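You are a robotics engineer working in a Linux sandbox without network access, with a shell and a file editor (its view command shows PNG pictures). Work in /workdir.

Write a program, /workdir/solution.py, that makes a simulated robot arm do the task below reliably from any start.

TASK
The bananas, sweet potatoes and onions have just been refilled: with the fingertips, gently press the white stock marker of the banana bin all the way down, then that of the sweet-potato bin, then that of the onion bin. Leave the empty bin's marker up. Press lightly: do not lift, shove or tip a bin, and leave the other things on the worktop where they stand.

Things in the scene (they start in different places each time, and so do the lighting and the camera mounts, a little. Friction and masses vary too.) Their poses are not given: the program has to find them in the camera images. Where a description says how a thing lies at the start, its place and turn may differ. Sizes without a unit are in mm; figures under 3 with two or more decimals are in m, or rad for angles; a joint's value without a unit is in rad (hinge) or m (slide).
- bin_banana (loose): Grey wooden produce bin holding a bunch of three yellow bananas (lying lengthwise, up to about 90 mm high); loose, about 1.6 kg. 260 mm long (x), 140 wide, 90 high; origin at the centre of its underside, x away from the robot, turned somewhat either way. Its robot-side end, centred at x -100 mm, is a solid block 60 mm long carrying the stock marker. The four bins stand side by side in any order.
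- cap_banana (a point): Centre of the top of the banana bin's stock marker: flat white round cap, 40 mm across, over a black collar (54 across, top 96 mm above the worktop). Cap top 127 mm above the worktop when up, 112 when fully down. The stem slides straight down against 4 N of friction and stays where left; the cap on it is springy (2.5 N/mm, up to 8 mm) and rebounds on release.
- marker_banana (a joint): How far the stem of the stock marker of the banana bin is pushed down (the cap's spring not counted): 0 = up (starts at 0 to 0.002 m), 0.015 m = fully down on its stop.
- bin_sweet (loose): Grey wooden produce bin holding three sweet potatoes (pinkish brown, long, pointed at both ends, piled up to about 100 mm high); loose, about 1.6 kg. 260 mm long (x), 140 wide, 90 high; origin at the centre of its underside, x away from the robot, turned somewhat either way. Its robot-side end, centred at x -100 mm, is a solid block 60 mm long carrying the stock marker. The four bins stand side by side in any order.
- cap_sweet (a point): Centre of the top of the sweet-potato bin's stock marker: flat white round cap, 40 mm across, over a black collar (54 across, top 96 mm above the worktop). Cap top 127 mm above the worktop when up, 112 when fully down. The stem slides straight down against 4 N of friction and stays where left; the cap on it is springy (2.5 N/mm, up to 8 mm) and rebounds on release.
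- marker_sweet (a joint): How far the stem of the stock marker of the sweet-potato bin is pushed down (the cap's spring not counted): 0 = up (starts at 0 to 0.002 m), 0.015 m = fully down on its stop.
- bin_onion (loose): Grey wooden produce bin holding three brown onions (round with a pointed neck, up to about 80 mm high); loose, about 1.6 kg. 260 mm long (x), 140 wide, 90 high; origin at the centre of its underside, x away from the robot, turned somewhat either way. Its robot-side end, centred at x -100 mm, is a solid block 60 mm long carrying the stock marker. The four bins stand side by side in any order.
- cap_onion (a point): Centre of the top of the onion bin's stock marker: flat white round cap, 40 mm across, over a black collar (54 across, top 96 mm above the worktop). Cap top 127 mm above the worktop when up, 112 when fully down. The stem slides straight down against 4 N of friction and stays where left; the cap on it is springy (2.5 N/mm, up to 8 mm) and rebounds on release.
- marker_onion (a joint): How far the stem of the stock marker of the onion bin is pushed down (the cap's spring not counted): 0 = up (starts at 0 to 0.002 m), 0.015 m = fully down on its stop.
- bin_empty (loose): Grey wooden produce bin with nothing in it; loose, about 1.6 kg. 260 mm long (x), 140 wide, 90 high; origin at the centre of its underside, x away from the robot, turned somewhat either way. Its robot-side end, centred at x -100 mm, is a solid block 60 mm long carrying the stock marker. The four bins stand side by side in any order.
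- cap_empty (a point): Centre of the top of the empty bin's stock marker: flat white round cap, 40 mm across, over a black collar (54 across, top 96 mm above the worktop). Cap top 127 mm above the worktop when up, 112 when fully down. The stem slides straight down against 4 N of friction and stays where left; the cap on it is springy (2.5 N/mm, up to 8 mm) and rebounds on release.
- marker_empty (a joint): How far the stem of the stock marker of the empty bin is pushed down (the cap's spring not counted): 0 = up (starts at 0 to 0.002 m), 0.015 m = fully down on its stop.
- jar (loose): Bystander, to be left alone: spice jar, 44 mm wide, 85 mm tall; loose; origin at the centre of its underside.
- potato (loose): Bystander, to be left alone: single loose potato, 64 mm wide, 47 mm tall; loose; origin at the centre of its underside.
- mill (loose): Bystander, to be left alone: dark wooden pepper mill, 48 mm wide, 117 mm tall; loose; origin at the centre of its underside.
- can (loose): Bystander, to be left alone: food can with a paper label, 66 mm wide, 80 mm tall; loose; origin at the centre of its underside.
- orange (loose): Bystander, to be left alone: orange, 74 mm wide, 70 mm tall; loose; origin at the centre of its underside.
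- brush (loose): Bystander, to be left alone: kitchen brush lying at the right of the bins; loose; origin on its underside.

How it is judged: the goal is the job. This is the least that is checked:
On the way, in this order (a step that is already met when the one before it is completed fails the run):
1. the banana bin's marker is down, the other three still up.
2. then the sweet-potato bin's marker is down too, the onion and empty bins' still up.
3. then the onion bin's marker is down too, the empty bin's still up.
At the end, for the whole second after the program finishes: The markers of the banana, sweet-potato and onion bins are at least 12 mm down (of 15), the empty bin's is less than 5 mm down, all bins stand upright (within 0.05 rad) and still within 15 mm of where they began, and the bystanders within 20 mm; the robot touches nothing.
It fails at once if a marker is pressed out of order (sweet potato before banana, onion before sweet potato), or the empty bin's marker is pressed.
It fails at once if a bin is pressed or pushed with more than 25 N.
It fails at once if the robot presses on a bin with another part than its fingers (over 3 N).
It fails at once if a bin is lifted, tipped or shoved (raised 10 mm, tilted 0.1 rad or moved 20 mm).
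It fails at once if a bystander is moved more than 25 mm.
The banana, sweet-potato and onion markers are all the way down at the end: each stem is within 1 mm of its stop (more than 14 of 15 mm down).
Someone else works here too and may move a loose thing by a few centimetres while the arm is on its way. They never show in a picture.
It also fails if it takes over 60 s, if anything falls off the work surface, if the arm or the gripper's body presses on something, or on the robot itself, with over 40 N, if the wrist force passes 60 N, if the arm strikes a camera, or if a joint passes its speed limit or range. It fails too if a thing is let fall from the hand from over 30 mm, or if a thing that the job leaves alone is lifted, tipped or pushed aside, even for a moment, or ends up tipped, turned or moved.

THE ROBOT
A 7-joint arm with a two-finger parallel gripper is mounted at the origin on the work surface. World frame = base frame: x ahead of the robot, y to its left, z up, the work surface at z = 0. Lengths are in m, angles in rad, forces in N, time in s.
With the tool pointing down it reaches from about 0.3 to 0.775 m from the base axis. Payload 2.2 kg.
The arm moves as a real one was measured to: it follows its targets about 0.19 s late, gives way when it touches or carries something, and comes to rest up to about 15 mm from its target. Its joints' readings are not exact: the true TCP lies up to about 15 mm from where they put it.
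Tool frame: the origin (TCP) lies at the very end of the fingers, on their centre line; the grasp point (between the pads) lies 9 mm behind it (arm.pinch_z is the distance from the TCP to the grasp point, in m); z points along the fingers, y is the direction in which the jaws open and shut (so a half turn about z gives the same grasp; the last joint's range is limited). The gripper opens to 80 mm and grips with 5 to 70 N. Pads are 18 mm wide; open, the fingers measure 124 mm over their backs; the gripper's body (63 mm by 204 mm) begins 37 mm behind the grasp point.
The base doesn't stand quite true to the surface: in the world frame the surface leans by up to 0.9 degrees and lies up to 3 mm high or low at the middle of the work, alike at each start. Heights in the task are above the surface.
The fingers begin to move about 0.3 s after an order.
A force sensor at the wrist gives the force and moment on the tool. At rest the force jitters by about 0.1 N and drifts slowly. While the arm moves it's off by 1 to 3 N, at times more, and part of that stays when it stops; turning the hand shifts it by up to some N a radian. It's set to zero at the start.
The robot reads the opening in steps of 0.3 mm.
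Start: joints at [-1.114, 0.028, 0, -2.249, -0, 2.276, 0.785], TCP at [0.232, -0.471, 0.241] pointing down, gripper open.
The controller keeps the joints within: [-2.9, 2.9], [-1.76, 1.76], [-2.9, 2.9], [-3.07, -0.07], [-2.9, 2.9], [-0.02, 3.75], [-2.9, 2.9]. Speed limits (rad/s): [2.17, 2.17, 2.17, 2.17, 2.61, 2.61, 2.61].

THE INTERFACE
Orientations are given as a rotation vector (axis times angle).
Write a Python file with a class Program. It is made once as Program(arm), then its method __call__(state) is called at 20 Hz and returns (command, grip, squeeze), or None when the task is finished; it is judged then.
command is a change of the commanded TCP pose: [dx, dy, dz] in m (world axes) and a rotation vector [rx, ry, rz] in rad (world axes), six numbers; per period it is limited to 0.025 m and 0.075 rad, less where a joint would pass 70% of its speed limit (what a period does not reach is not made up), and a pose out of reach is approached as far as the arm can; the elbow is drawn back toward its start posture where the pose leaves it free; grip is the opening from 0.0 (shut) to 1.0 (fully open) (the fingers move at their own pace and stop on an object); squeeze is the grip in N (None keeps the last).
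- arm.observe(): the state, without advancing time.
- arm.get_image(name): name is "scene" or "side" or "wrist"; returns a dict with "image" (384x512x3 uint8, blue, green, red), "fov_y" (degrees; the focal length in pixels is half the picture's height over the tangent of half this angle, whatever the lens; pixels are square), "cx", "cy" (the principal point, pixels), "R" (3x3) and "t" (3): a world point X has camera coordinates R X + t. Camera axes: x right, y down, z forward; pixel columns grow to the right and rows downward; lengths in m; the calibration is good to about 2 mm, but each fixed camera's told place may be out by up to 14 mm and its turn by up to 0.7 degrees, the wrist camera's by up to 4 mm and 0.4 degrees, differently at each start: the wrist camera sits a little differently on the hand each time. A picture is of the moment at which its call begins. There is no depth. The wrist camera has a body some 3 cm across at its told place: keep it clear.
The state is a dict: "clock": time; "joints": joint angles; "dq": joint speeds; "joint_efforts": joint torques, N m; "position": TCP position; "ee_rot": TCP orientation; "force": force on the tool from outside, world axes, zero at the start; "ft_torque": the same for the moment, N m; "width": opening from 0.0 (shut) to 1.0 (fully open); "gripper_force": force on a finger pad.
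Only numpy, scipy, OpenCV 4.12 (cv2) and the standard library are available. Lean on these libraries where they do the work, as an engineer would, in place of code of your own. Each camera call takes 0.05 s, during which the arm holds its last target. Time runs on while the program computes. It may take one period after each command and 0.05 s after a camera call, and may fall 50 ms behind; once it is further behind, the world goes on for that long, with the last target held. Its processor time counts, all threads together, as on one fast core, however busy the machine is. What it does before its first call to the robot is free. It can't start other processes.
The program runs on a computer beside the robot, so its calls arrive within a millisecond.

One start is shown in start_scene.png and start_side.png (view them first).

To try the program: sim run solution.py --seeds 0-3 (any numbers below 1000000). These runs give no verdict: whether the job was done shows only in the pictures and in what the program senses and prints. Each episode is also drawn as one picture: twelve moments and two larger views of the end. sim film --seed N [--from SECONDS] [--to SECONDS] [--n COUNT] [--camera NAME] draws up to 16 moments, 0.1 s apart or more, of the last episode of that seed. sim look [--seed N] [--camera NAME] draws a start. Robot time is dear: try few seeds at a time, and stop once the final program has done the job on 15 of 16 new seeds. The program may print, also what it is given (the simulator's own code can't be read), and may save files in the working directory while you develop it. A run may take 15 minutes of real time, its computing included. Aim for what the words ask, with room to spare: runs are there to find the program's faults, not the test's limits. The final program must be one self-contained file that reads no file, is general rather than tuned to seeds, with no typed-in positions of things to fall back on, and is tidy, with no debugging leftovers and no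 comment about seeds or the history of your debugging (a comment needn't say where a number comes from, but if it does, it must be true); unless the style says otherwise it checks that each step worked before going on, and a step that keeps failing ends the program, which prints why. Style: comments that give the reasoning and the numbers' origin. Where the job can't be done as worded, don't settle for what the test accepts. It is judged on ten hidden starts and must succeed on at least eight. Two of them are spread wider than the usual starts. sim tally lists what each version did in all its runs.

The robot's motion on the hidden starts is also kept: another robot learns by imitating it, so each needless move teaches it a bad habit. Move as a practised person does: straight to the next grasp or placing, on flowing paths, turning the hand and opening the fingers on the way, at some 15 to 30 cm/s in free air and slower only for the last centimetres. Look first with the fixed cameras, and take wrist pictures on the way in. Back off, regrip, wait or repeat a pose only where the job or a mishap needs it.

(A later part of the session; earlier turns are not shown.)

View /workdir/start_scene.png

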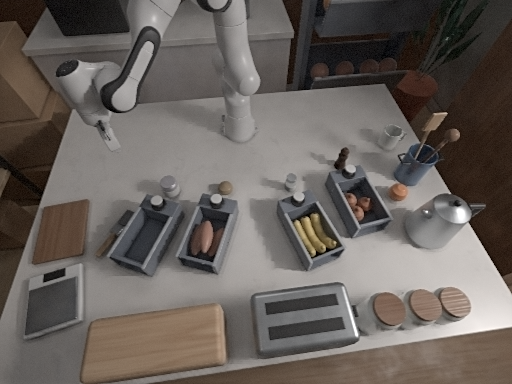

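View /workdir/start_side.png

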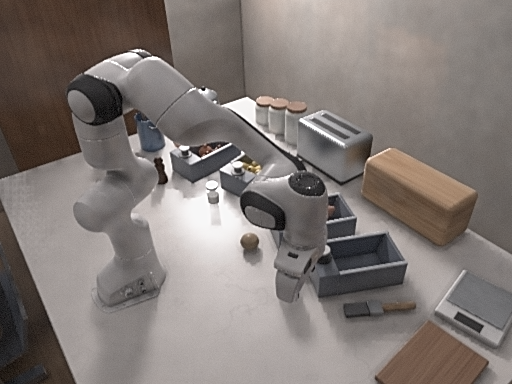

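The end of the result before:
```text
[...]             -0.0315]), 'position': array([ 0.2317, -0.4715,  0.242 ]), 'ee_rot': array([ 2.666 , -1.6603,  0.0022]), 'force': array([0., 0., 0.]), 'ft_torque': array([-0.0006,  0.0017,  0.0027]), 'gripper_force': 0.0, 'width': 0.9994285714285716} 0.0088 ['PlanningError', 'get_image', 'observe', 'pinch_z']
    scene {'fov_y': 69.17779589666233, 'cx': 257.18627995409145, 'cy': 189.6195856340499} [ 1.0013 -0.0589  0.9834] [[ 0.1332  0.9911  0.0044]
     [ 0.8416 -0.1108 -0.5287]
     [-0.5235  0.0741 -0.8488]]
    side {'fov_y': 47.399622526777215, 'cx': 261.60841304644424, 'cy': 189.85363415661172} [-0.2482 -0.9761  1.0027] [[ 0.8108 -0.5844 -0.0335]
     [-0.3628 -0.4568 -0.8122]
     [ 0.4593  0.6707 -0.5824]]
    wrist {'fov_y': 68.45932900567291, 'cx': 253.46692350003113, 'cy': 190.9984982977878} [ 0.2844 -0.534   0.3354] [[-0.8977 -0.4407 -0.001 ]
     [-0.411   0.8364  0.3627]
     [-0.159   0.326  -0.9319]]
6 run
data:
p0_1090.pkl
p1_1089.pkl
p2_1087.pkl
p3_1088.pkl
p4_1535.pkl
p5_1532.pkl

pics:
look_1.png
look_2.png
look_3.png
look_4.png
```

```bash
cd /workdir; cat > v.py <<'E'
import pickle,glob,cv2,numpy as np
fs=sorted(glob.glob('data/p*.pkl'))
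ims=[cv2.resize(pickle.load(open(f,'rb'))['scene']['image'][140:310,80:430],None,fx=2.6,fy=2.6,interpolation=cv2.INTER_CUBIC) for f in fs]
cv2.imwrite('pics/m.png',np.vstack([np.hstack(ims[i:i+2]) for i in (0,2,4)]))
ims=[pickle.load(open(f,'rb'))['wrist']['image'] for f in fs]
cv2.imwrite('pics/w.png',np.vstack([np.hstack(ims[i:i+3]) for i in (0,3)]))
from scipy.spatial.transform import Rotation as Ro
d=pickle.load(open(fs[0],'rb'));st=d['state'];Re=Ro.from_rotvec(st['ee_rot']).as_matrix();c=d['wrist']
np.set_printoptions(precision=4,suppress=True)
print(Re); print(Re.T@(-c['R'].T@c['t']-st['position'])); print(c['R']@Re)
E
python3 v.py
```

View /workdir/pics/m.png

View /workdir/pics/w.png

```text
[[ 0.4411 -0.8975  0.0007]
 [-0.8975 -0.4411 -0.0015]
 [ 0.0017 -0.     -1.    ]]
[ 0.0794 -0.0198 -0.0933]
[[-0.0004  1.      0.001 ]
 [-0.9313 -0.     -0.3643]
 [-0.3643 -0.0011  0.9313]]
```

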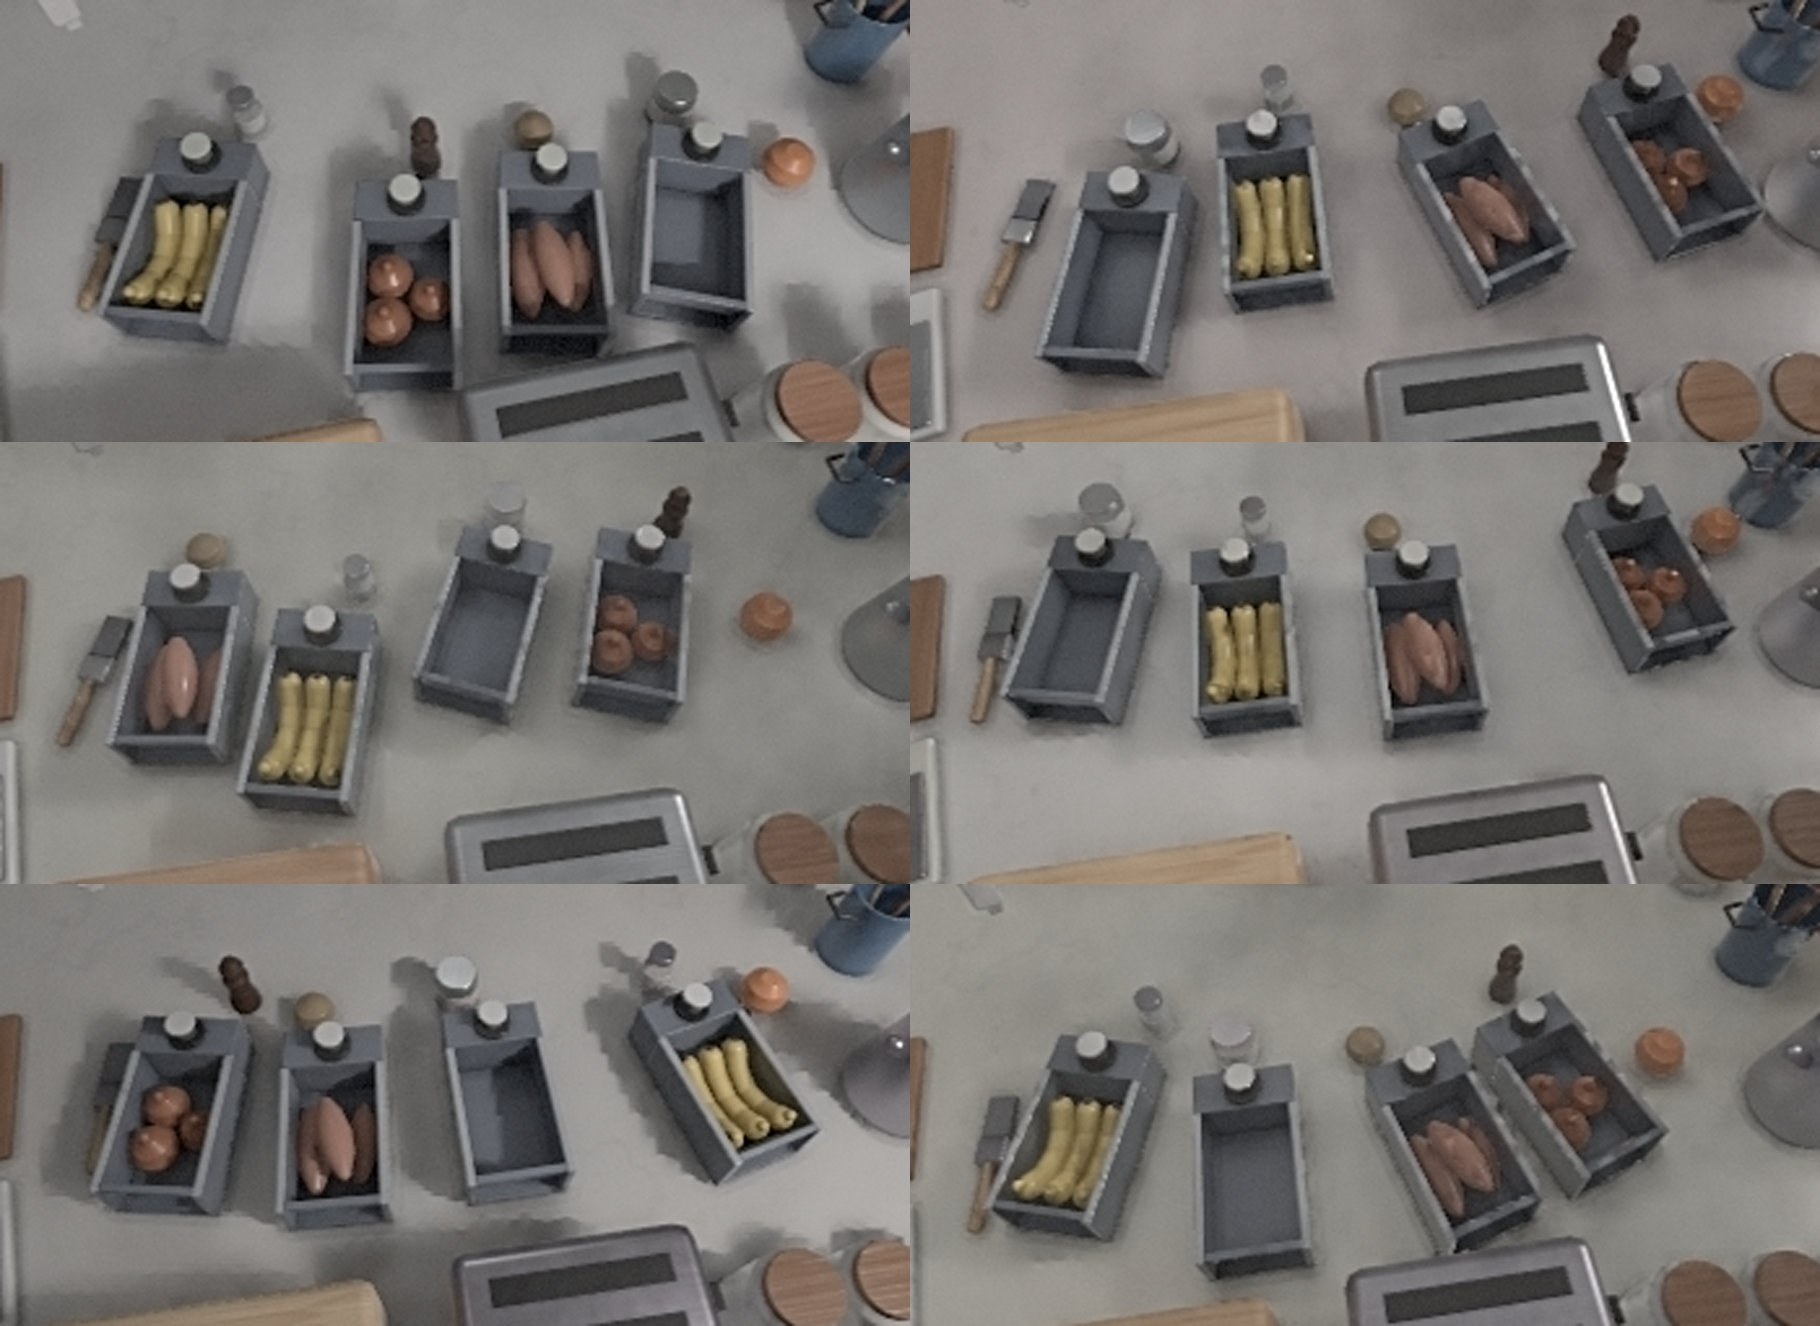

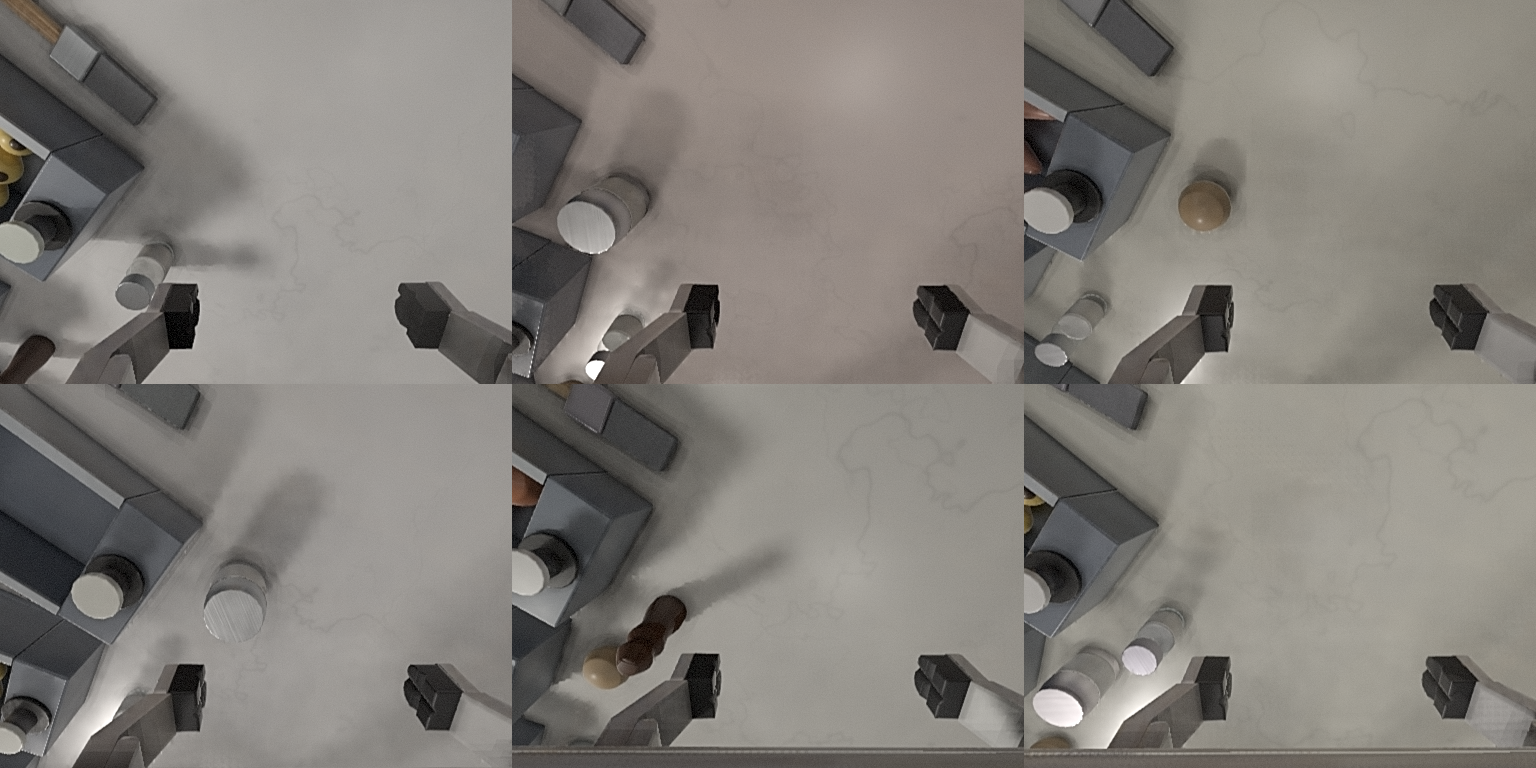

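```bash
cd /workdir; mkdir -p looks; time (for s in $(seq 100 147); do p=$(sim look --seed $s | awk '{print $2}'); mv $p looks/s$s.png; done); ls looks | wc -l; sim tally
cat > v.py <<'E'
import glob,cv2,numpy as np
fs=sorted(glob.glob('looks/*.png'))
ims=[cv2.imread(f)[110:320,60:480] for f in fs][:32]
cv2.imwrite('pics/m.png',np.vstack([np.hstack(ims[i:i+4]) for i in range(0,32,4)]))
E
python3 v.py
```

View /workdir/pics/m.png

```text
48
version 1, probe.py: 6 runs, on seeds 0-5; peak wrist force 0 N, highest fall 0 mm, largest shift of a thing to be left alone 0 mm
The program as it stands hasn't run.

real	4m35.515s
user	0m3.310s
sys	0m1.343s
```

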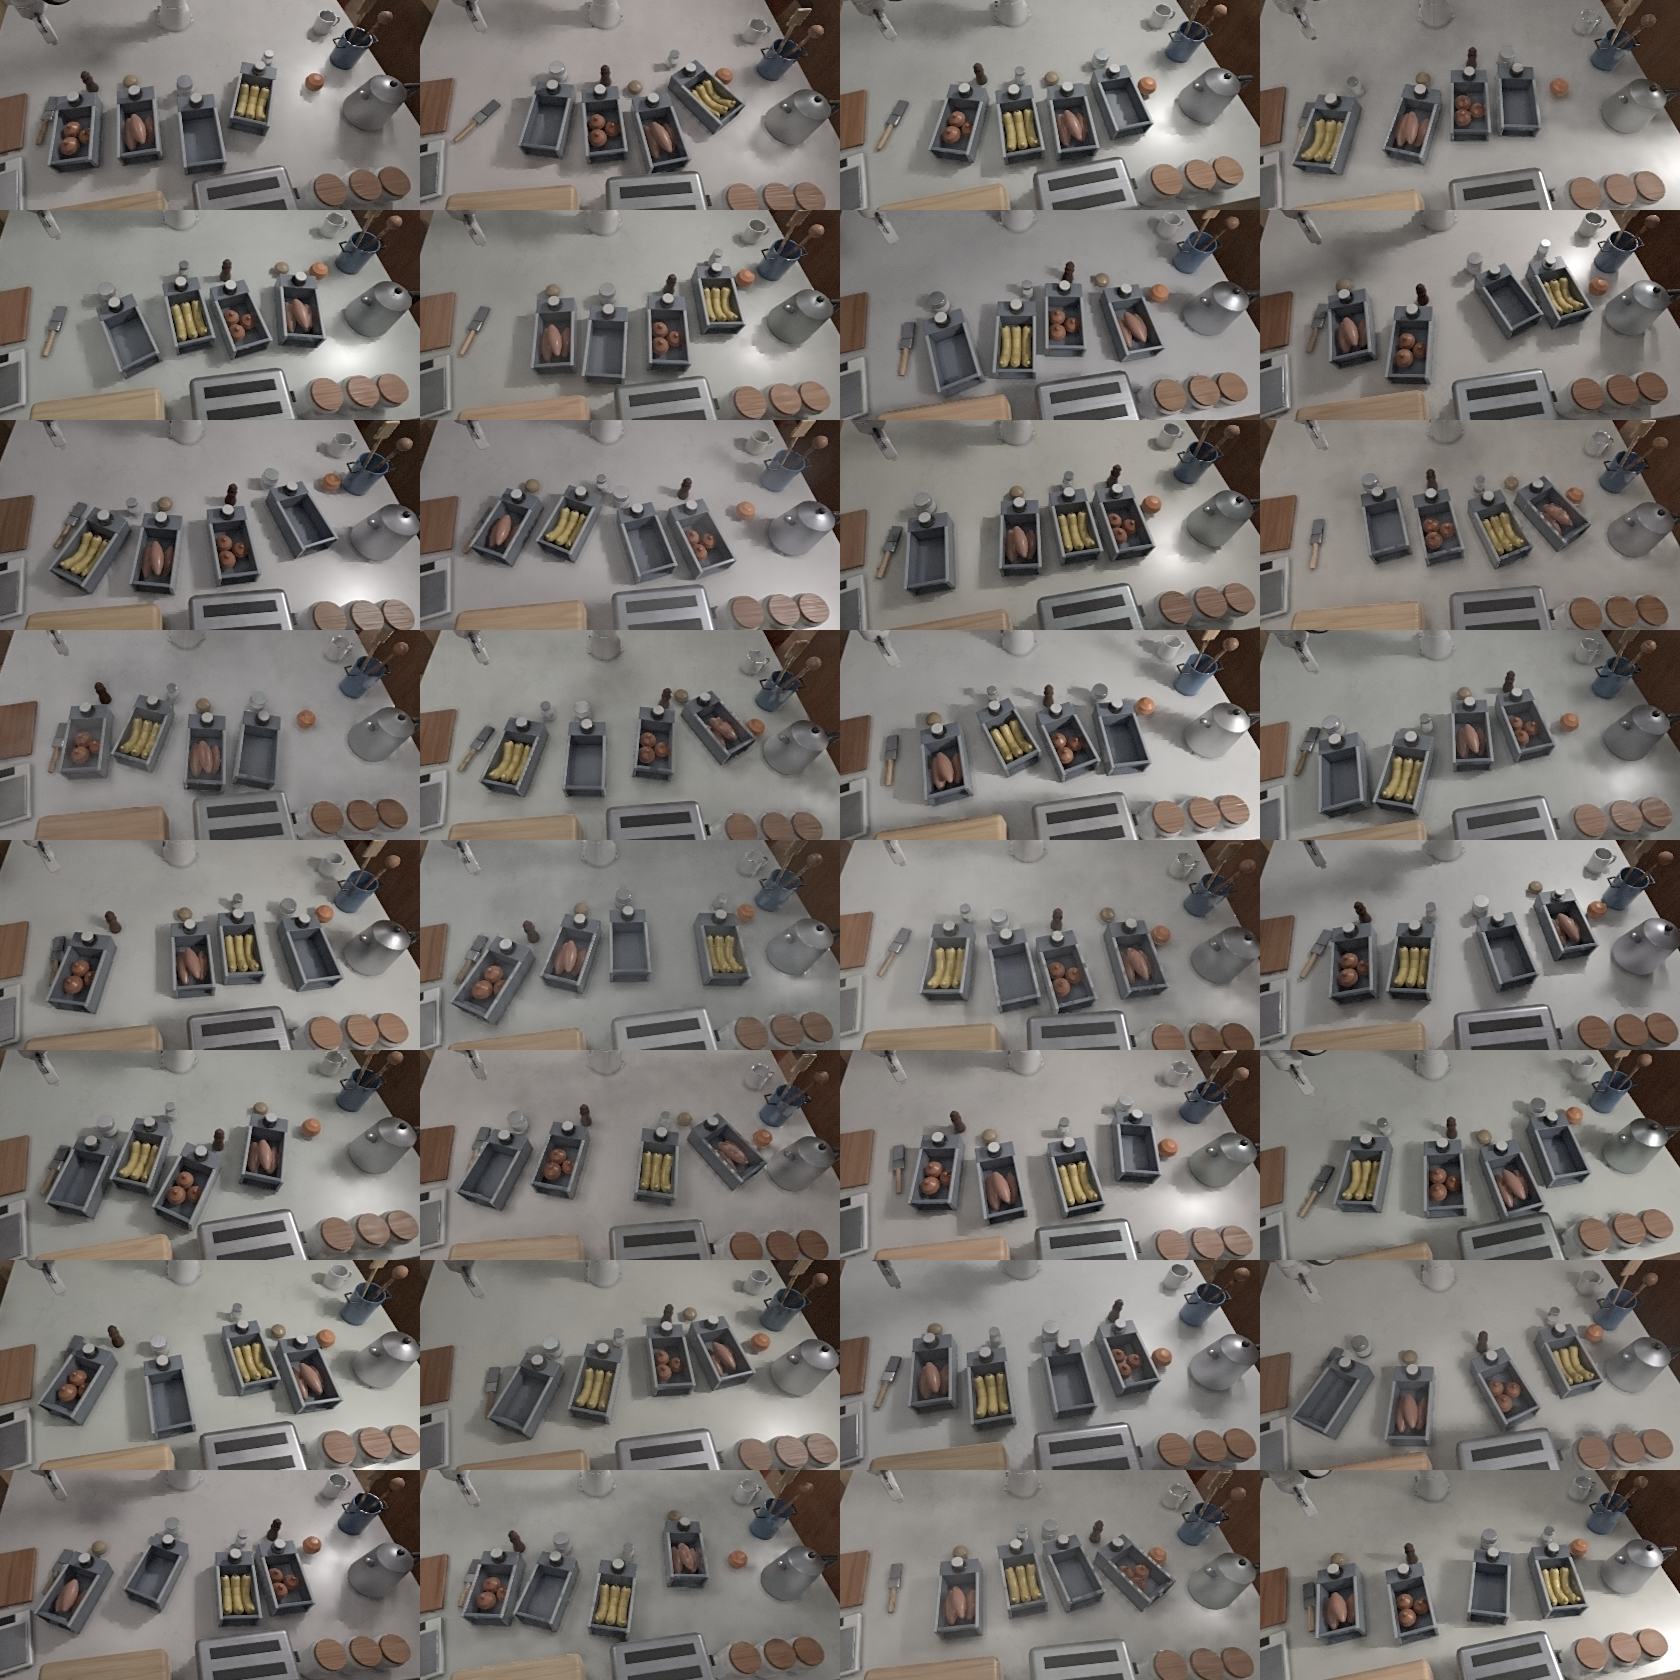

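```bash
cd /workdir; cat > per.py <<'E'
import cv2
import numpy as np
from scipy.spatial.transform import Rotation

# ---- Geometry from the task description (m) ----
CAP_R = 0.020
CAP_UP = 0.127            # cap top above the worktop, marker up
STROKE = 0.015
COLLAR_R = 0.027
COLLAR_Z = 0.096
RIM_Z = 0.090
BIN_HALF_W = 0.070
BIN_NEAR, BIN_BLOCK, BIN_FAR = -0.030, 0.030, 0.230   # along the bin, from the cap
ORDER = ("banana", "sweet potato", "onion")


class Failure(Exception):
    """A step that cannot be done; the message says why."""


class View:
    """One picture with its pinhole calibration."""

    def __init__(self, shot):
        self.bgr = shot["image"]
        self.grey = cv2.cvtColor(self.bgr, cv2.COLOR_BGR2GRAY).astype(np.float32)
        f = self.bgr.shape[0] / 2 / np.tan(np.radians(shot["fov_y"]) / 2)
        self.K = np.array([[f, 0, shot["cx"]], [0, f, shot["cy"]], [0, 0, 1]])
        self.R, self.t = np.asarray(shot["R"]), np.asarray(shot["t"])
        self.eye = -self.R.T @ self.t

    def homography(self, z):
        """Maps world (x, y, 1) on the level plane at height z to pixels."""
        return self.K @ np.column_stack([self.R[:, 0], self.R[:, 1], self.R[:, 2] * z + self.t])

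    def plan(self, image, corner, shape, step, z):
        """The picture seen from above on the plane z: columns along x, rows along y."""
        grid = np.array([[step, 0, corner[0]], [0, step, corner[1]], [0, 0, 1]])
        return cv2.warpPerspective(image, self.homography(z) @ grid, shape, borderValue=0,
                                   flags=cv2.INTER_LINEAR | cv2.WARP_INVERSE_MAP)

    def sample(self, image, xy, z):
        """Values of the image at an (n, m, 2) array of world points at height z."""
        uv = cv2.perspectiveTransform(np.asarray(xy, np.float32), self.homography(z))
        return cv2.remap(image, uv, None, cv2.INTER_LINEAR, borderValue=0)

    def slide(self, xy, z_from, z_to):
        """Where the line of sight through (xy, z_from) meets the plane z_to."""
        return self.eye[:2] + (xy - self.eye[:2]) * (self.eye[2] - z_to) / (self.eye[2] - z_from)


def ring(radii, angles):
    """(len(radii), len(angles), 2) points on circles about the origin."""
    return np.multiply.outer(radii, np.column_stack([np.cos(angles), np.sin(angles)]))


def cap_candidates(view, corner, size, step, z, count):
    """Places (x, y) on the plane z where a bright disc stands out from its surround."""
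    shape = tuple(int(s / step) for s in size)
    plan = np.log(view.plan(view.grey, corner, shape, step, z) + 10)
    n = int(0.030 / step) + 1
    r = np.hypot(*np.mgrid[-n:n + 1, -n:n + 1]) * step
    disc, halo = r < 0.85 * CAP_R, (r > 1.15 * CAP_R) & (r < 1.5 * CAP_R)
    score = cv2.filter2D(plan, -1, (disc / disc.sum() - halo / halo.sum()).astype(np.float32))
    peak = (score == cv2.dilate(score, np.ones((n, n), np.uint8))) & (score > 0.1)
    rows, cols = np.nonzero(peak)
    best = np.argsort(-score[rows, cols])[:count]
    return np.column_stack([cols[best], rows[best]]) * step + corner


def collar_contrast(view, xy, z):
    """Log brightness ratio of a supposed cap to the black collar that must lie under it."""
    around = np.linspace(0, 2 * np.pi, 24, endpoint=False)
    cap = view.sample(view.grey, xy + ring([0.005, 0.012], around), z)
    z_collar = z - (CAP_UP - COLLAR_Z)
    towards = np.arctan2(*(view.eye[:2] - xy)[::-1])
    collar = view.sample(view.grey, xy + ring([0.020, 0.024], towards + np.linspace(-1.2, 1.2, 13)), z_collar)
    return np.log((np.percentile(cap, 20) + 10) / (np.percentile(collar, 70) + 10))


def bin_points(cap, headings, along, across):
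    """World (x, y) of points given in the bin's frame, one row per heading."""
    c, s = np.cos(headings)[:, None], np.sin(headings)[:, None]
    return cap + np.stack([c * along - s * across, s * along + c * across], axis=-1)


def bin_heading(view, cap):
    """Heading of the bin under a cap, and how clearly both long rims show at it."""
    headings = np.radians(np.arange(-70, 71, 1.5))
    along = np.linspace(BIN_BLOCK + 0.01, BIN_FAR - 0.015, 16)
    fit = []
    for side in (-1, 1):
        lines = [np.log(view.sample(view.grey, bin_points(cap, headings, along, side * y), RIM_Z) + 10)
                 for y in BIN_HALF_W - np.arange(-0.004, 0.026, 0.003)]
        steps = [np.percentile(a - b, 30, axis=1) for a, b in zip(lines, lines[3:])]
        fit.append(np.max(steps, axis=0))
    score = fit[0] + fit[1] + np.minimum(*fit)
    return headings[np.argmax(score)], score.max()


def contents(view, cap, heading):
    along, across = np.meshgrid(np.linspace(0.05, 0.21, 40), np.linspace(-0.05, 0.05, 25))
    xy = bin_points(cap, np.array([heading]), along.ravel(), across.ravel())
    bgr = view.sample(view.bgr, xy, 0.08)[0].astype(float)
    white = view.sample(view.bgr, cap + ring([0.004, 0.010], np.arange(6.0)), CAP_UP).mean(axis=(0, 1))
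    b, g, r = (bgr * white.mean() / white + 1).T
    warm = (r - b > 0.2 * r) & (r - b > 12)
    if warm.sum()<20: return warm.mean(),0,0,0
    hue = np.median(((g - b) / (r - b+1e-9))[warm])
    sat = np.percentile(((r - b) / r)[warm],[50,80])
    return warm.mean(), hue, *sat
E
cat > t1.py <<'E'
from per import *
import pickle,glob,time
ds=[pickle.load(open(f,'rb'))['scene'] for f in sorted(glob.glob('data/p*.pkl'))]
nom=dict(ds[5])
shots=ds+[dict(nom,image=cv2.imread(f)) for f in sorted(glob.glob('looks/*.png'))]
np.set_printoptions(precision=2,suppress=True,linewidth=200)
ims=[];C=[]
for k,s in enumerate(shots):
    t=time.time();v=View(s)
    cs=cap_candidates(v,np.array([0.2,-0.62]),(0.5,1.24),0.003,CAP_UP,14)
    r=[(collar_contrast(v,c,CAP_UP),*bin_heading(v,c),*c) for c in cs]
    r=np.array(sorted(r,key=lambda a:-a[0]))
    f=np.array([contents(v,a[3:],a[1]) for a in r[:4]]);f=f[np.argsort(f[:,1]+(f[:,1]<.7)*(f[:,2]-f[:,1]))]
    print(k,'%.3f'%(time.time()-t),r[:6,0],r[:6,2],f[0,0].round(2),*f[1:]);C.append(r[:4])
    im=cv2.resize(s['image'],None,fx=1,fy=1)
    for a in r[:4]:
        p=bin_points(a[3:],a[1:2],np.array([-.03,.23,.23,-.03]),np.array([-.07,-.07,.07,.07]))
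        cv2.polylines(im,[np.round(cv2.perspectiveTransform(p,v.homography(RIM_Z))[0]*16).astype(np.int32)],True,(0,255,0),1,cv2.LINE_AA,4)
    ims.append(im[140:320,80:440])
C=np.vstack(C);print(C.min(0),C.max(0))
cv2.imwrite('pics/m.png',np.vstack([np.hstack(ims[i:i+6]) for i in range(0,54,6)]))
E
python3 t1.py
```

View /workdir/pics/m.png

```text
0 0.169 [1.   0.9  0.85 0.72 0.62 0.16] [2.19 3.08 0.09 1.92 1.43 0.43] 0.0 [0. 0. 0. 0.] [0.56 0.19 0.29 0.32] [0.5  0.25 0.38 0.43]
1 0.163 [1.13 1.07 1.04 1.   0.71 0.62] [1.89 1.94 1.67 1.66 0.26 0.05] 0.0 [0.47 0.25 0.29 0.31] [0.38 0.28 0.37 0.41] [0.87 0.73 0.36 0.41]
2 0.162 [1.05 0.99 0.93 0.81 0.4  0.27] [2.08 1.51 1.6  1.44 0.09 0.1 ] 0.0 [0.45 0.24 0.26 0.28] [0.47 0.27 0.32 0.36] [0.86 0.72 0.35 0.38]
3 0.148 [1.03 1.01 0.97 0.91 0.51 0.07] [2.24 1.62 1.54 1.7  0.07 0.01] 0.0 [0.52 0.2  0.27 0.3 ] [0.39 0.25 0.35 0.42] [0.86 0.7  0.35 0.4 ]
4 0.108 [1.04 0.91 0.83 0.81 0.78 0.74] [2.04 0.88 1.99 1.73 0.02 0.06] 0.0 [0.55 0.25 0.3  0.33] [0.5  0.29 0.39 0.44] [0.87 0.71 0.37 0.49]
5 0.122 [1.04 0.98 0.93 0.91 0.3  0.22] [1.93 0.97 1.64 1.64 0.14 0.03] 0.0 [0.48 0.24 0.26 0.28] [0.4  0.28 0.34 0.37] [0.84 0.72 0.35 0.4 ]
6 0.124 [1.21 1.19 0.97 0.89 0.86 0.77] [1.74 2.03 2.98 0.09 1.81 0.04] 0.0 [0. 0. 0. 0.] [0.56 0.22 0.29 0.32] [0.88 0.71 0.37 0.44]
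7 0.133 [1.18 1.16 1.13 1.12 0.69 0.57] [1.06 3.12 3.09 1.71 0.1  0.1 ] 0.0 [0.51 0.24 0.29 0.34] [0.87 0.69 0.38 0.49] [0.51 0.28 0.4  0.45]
8 0.132 [1.21 1.17 1.17 1.12 1.04 0.92] [0.21 3.23 0.1  2.91 1.73 2.16] 0.0 [0. 0. 0. 0.] [0.56 0.25 0.28 0.33] [0.9  0.72 0.37 0.43]
9 0.138 [1.09 1.08 1.   0.83 0.1  0.06] [1.93 0.96 1.95 2.04 0.02 0.11] 0.0 [0.55 0.27 0.28 0.31] [0.51 0.3  0.35 0.4 ] [0.83 0.76 0.36 0.42]
10 0.136 [1.52 1.41 1.28 1.1  0.86 0.55] [2.5  1.51 2.91 2.78 0.06 0.47] 0.0 [0.55 0.25 0.27 0.32] [0.54 0.3  0.39 0.46] [0.92 0.72 0.37 0.43]
11 0.149 [1.11 1.02 0.94 0.85 0.73 0.69] [1.61 3.24 1.53 1.82 0.05 0.24] 0.0 [0.5  0.21 0.26 0.28] [0.5  0.26 0.35 0.4 ] [0.9  0.7  0.35 0.44]
12 0.156 [1.09 1.07 0.93 0.91 0.9  0.55] [2.93 0.13 1.79 2.07 2.42 0.04] 0.0 [0.49 0.22 0.28 0.32] [0.43 0.28 0.3  0.34] [0.53 0.27 0.38 0.45]
13 0.099 [1.29 1.2  1.19 1.11 0.88 0.85] [1.72 0.19 2.4  1.91 1.44 1.28] 0.0 [0.55 0.24 0.29 0.33] [0.51 0.29 0.4  0.46] [0.06 0.72 0.29 0.37]
14 0.142 [1.34 1.23 1.11 1.02 0.74 0.33] [3.19 1.7  2.23 1.18 0.06 0.51] 0.0 [0.58 0.25 0.3  0.33] [0.51 0.29 0.4  0.47] [0.84 0.73 0.38 0.44]
15 0.116 [1.01 0.9  0.79 0.76 0.61 0.31] [1.75 1.5  1.68 1.82 0.34 0.05] 0.0 [0.48 0.24 0.3  0.33] [0.41 0.27 0.33 0.37] [0.87 0.72 0.37 0.42]
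16 0.121 [1.34 1.26 1.12 1.1  1.04 0.87] [2.48 2.68 0.1  2.97 1.68 0.03] 0.59 [0.49 0.29 0.39 0.47] [0.12 0.26 0.39 0.45] [0.9  0.72 0.38 0.46]
17 0.120 [1.18 1.17 0.96 0.92 0.37 0.18] [1.27 2.37 1.5  1.67 0.04 0.02] 0.0 [0.39 0.24 0.28 0.31] [0.52 0.28 0.37 0.42] [0.9  0.71 0.36 0.42]
18 0.116 [0.98 0.93 0.82 0.76 0.41 0.39] [1.66 2.07 1.36 1.11 0.03 0.13] 0.0 [0.49 0.21 0.26 0.28] [0.48 0.26 0.33 0.38] [0.87 0.71 0.34 0.39]
19 0.134 [1.29 1.04 0.97 0.83 0.16 0.11] [1.24 1.89 1.58 0.99 0.06 0.03] 0.0 [0.39 0.25 0.29 0.32] [0.49 0.28 0.36 0.41] [0.83 0.72 0.37 0.44]
20 0.120 [1.05 0.94 0.9  0.82 0.82 0.63] [2.98 2.19 2.37 1.57 0.02 0.02] 0.0 [0.58 0.25 0.3  0.33] [0.54 0.29 0.38 0.45] [0.91 0.72 0.37 0.45]
21 0.154 [1.05 1.03 1.02 0.98 0.75 0.27] [2.17 2.36 1.65 1.71 0.05 0.06] 0.0 [0.5  0.24 0.25 0.28] [0.46 0.28 0.34 0.38] [0.86 0.72 0.36 0.4 ]
22 0.153 [1.02 0.99 0.96 0.92 0.71 0.71] [2.02 2.93 2.28 1.79 0.05 0.02] 0.0 [0.56 0.21 0.28 0.31] [0.49 0.27 0.39 0.44] [0.88 0.71 0.36 0.45]
23 0.153 [0.97 0.97 0.89 0.85 0.32 0.3 ] [1.71 1.47 1.64 0.88 0.03 0.08] 0.0 [0.49 0.24 0.26 0.28] [0.52 0.29 0.35 0.39] [0.84 0.71 0.34 0.37]
24 0.154 [1.04 1.03 0.96 0.7  0.29 0.21] [1.87 2.21 1.65 1.01 0.14 0.3 ] 0.0 [0.43 0.17 0.26 0.28] [0.88 0.67 0.34 0.39] [0.48 0.23 0.35 0.38]
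25 0.152 [1.35 1.26 1.11 1.02 0.98 0.41] [1.81 0.08 2.15 2.44 2.1  0.58] 0.0 [0.3  0.25 0.29 0.35] [0.46 0.27 0.3  0.36] [0.91 0.73 0.38 0.44]
26 0.156 [1.23 1.1  0.95 0.84 0.31 0.29] [3.24 2.24 1.78 1.89 2.02 0.36] 0.0 [0.62 0.27 0.28 0.32] [0.54 0.3  0.39 0.44] [0.87 0.74 0.37 0.43]
27 0.155 [1.19 1.05 0.98 0.97 0.6  0.21] [2.03 1.62 1.04 1.71 0.1  0.03] 0.0 [0.34 0.24 0.27 0.31] [0.54 0.29 0.38 0.42] [0.89 0.72 0.37 0.42]
28 0.155 [1.19 1.1  1.06 0.98 0.84 0.8 ] [1.89 1.8  2.46 2.26 0.13 0.03] 0.0 [0.59 0.24 0.29 0.33] [0.54 0.29 0.38 0.43] [0.88 0.72 0.37 0.44]
29 0.154 [1.2  1.09 1.   0.86 0.81 0.56] [2.47 1.9  2.61 0.03 1.47 0.07] 0.0 [0.51 0.26 0.29 0.32] [0.17 0.35 0.31 0.32] [0.53 0.3  0.39 0.45]
30 0.153 [1.19 1.05 1.05 1.04 1.   0.9 ] [0.21 2.26 1.64 1.86 1.95 0.02] 0.0 [0. 0. 0. 0.] [0.47 0.26 0.28 0.32] [0.9  0.74 0.36 0.45]
31 0.155 [1.06 0.96 0.96 0.95 0.77 0.63] [2.77 0.04 1.7  1.74 1.62 0.19] 0.0 [0.39 0.25 0.27 0.29] [0.48 0.29 0.33 0.38] [0.88 0.71 0.34 0.38]
32 0.142 [1.09 0.97 0.94 0.91 0.77 0.42] [0.14 1.64 2.   1.68 2.61 0.07] 0.0 [0.53 0.26 0.26 0.28] [0.14 0.28 0.33 0.4 ] [0.88 0.74 0.35 0.39]
33 0.135 [0.81 0.79 0.76 0.75 0.46 0.31] [1.73 1.96 0.71 1.48 0.04 0.23] 0.0 [0.49 0.25 0.27 0.29] [0.45 0.28 0.32 0.35] [0.88 0.71 0.33 0.4 ]
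34 0.145 [1.22 1.17 1.09 0.92 0.88 0.8 ] [2.69 3.11 1.92 1.85 0.13 0.44] 0.0 [0.47 0.24 0.29 0.32] [0.5  0.29 0.39 0.46] [0.87 0.72 0.38 0.46]
35 0.154 [1.1  1.09 1.08 1.07 0.42 0.31] [2.15 1.86 1.67 1.76 0.05 0.2 ] 0.0 [0.51 0.17 0.27 0.29] [0.5  0.24 0.36 0.41] [0.89 0.67 0.36 0.4 ]
36 0.147 [0.98 0.95 0.95 0.83 0.69 0.43] [1.68 1.55 1.52 1.7  0.07 0.08] 0.0 [0.54 0.25 0.26 0.28] [0.36 0.28 0.32 0.36] [0.87 0.71 0.33 0.37]
37 0.155 [1.11 1.01 0.81 0.76 0.73 0.66] [2.1  1.45 1.52 1.92 0.03 0.35] 0.0 [0.51 0.22 0.28 0.31] [0.51 0.27 0.37 0.42] [0.84 0.7  0.34 0.45]
38 0.158 [1.16 1.13 1.1  1.07 0.81 0.63] [2.8  1.82 2.93 1.93 0.07 0.06] 0.0 [0.55 0.26 0.3  0.34] [0.52 0.29 0.39 0.45] [0.91 0.71 0.38 0.44]
39 0.159 [1.29 1.21 1.07 1.03 0.37 0.2 ] [2.27 1.69 1.3  1.6  0.14 0.1 ] 0.0 [0.55 0.26 0.28 0.3 ] [0.49 0.3  0.37 0.42] [0.88 0.76 0.36 0.41]
40 0.158 [1.32 1.17 1.12 1.09 0.8  0.59] [2.06 1.5  1.55 1.68 0.1  0.11] 0.0 [0.5  0.25 0.29 0.32] [0.4  0.29 0.35 0.42] [0.89 0.72 0.36 0.45]
41 0.152 [0.96 0.82 0.75 0.73 0.71 0.33] [2.75 1.67 0.11 1.96 1.01 0.06] 0.0 [0. 0. 0. 0.] [0.47 0.24 0.26 0.27] [0.52 0.27 0.33 0.37]
42 0.108 [1.24 1.2  1.15 1.13 0.81 0.45] [1.59 3.16 1.54 2.36 0.08 0.13] 0.0 [0.57 0.24 0.29 0.32] [0.55 0.28 0.38 0.44] [0.91 0.72 0.38 0.44]
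43 0.128 [1.18 1.1  1.04 1.02 0.82 0.42] [1.84 0.35 2.08 1.66 3.32 0.16] 0.0 [0. 0. 0. 0.] [0.46 0.29 0.36 0.43] [0.91 0.72 0.37 0.46]
44 0.099 [1.25 1.19 1.14 0.81 0.56 0.51] [2.03 1.83 1.99 1.78 0.07 0.06] 0.0 [0.54 0.25 0.3  0.33] [0.48 0.29 0.37 0.43] [0.86 0.72 0.38 0.45]
45 0.125 [1.25 1.21 1.16 0.88 0.76 0.36] [1.91 1.45 1.9  0.08 1.39 0.09] 0.47 [0.44 0.25 0.29 0.31] [0.52 0.29 0.39 0.43] [0.87 0.73 0.37 0.41]
46 0.116 [0.99 0.94 0.93 0.9  0.89 0.68] [1.52 1.63 1.96 0.06 1.89 0.22] 0.0 [0.44 0.24 0.26 0.28] [0.08 0.34 0.38 0.41] [0.9  0.71 0.35 0.41]
47 0.105 [1.29 1.22 1.06 1.05 0.27 0.26] [1.66 2.13 1.52 1.61 0.06 0.12] 0.0 [0.53 0.24 0.27 0.3 ] [0.54 0.28 0.38 0.42] [0.89 0.72 0.37 0.42]
48 0.105 [1.16 0.97 0.89 0.88 0.86 0.83] [1.05 1.59 1.89 2.61 0.03 0.02] 0.0 [0.51 0.25 0.29 0.32] [0.52 0.29 0.39 0.45] [0.86 0.71 0.37 0.48]
49 0.106 [1.22 1.21 1.17 0.97 0.84 0.34] [2.09 1.89 2.61 1.12 0.01 0.14] 0.0 [0.47 0.24 0.29 0.31] [0.55 0.29 0.39 0.46] [0.9  0.71 0.38 0.45]
50 0.107 [1.11 1.04 0.92 0.74 0.73 0.59] [2.79 1.68 0.96 2.26 0.1  0.03] 0.0 [0.47 0.22 0.28 0.32] [0.53 0.27 0.38 0.43] [0.9  0.7  0.36 0.48]
51 0.157 [1.2  1.04 0.93 0.87 0.77 0.3 ] [2.6  2.67 2.35 0.03 1.62 0.51] 0.0 [0.53 0.23 0.28 0.32] [0.49 0.28 0.36 0.42] [0.9  0.72 0.37 0.43]
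52 0.168 [0.99 0.97 0.92 0.89 0.36 0.33] [0.76 1.45 1.36 1.94 0.11 0.04] 0.0 [0.47 0.21 0.24 0.26] [0.49 0.26 0.31 0.34] [0.83 0.71 0.34 0.39]
53 0.116 [1.13 1.   0.98 0.96 0.82 0.79] [2.54 1.71 2.04 1.67 0.03 0.09] 0.0 [0.55 0.24 0.29 0.32] [0.52 0.29 0.39 0.45] [0.86 0.73 0.36 0.43]
[ 0.7  -1.22  0.03  0.32 -0.62] [1.52 1.08 3.24 0.7  0.52]
```

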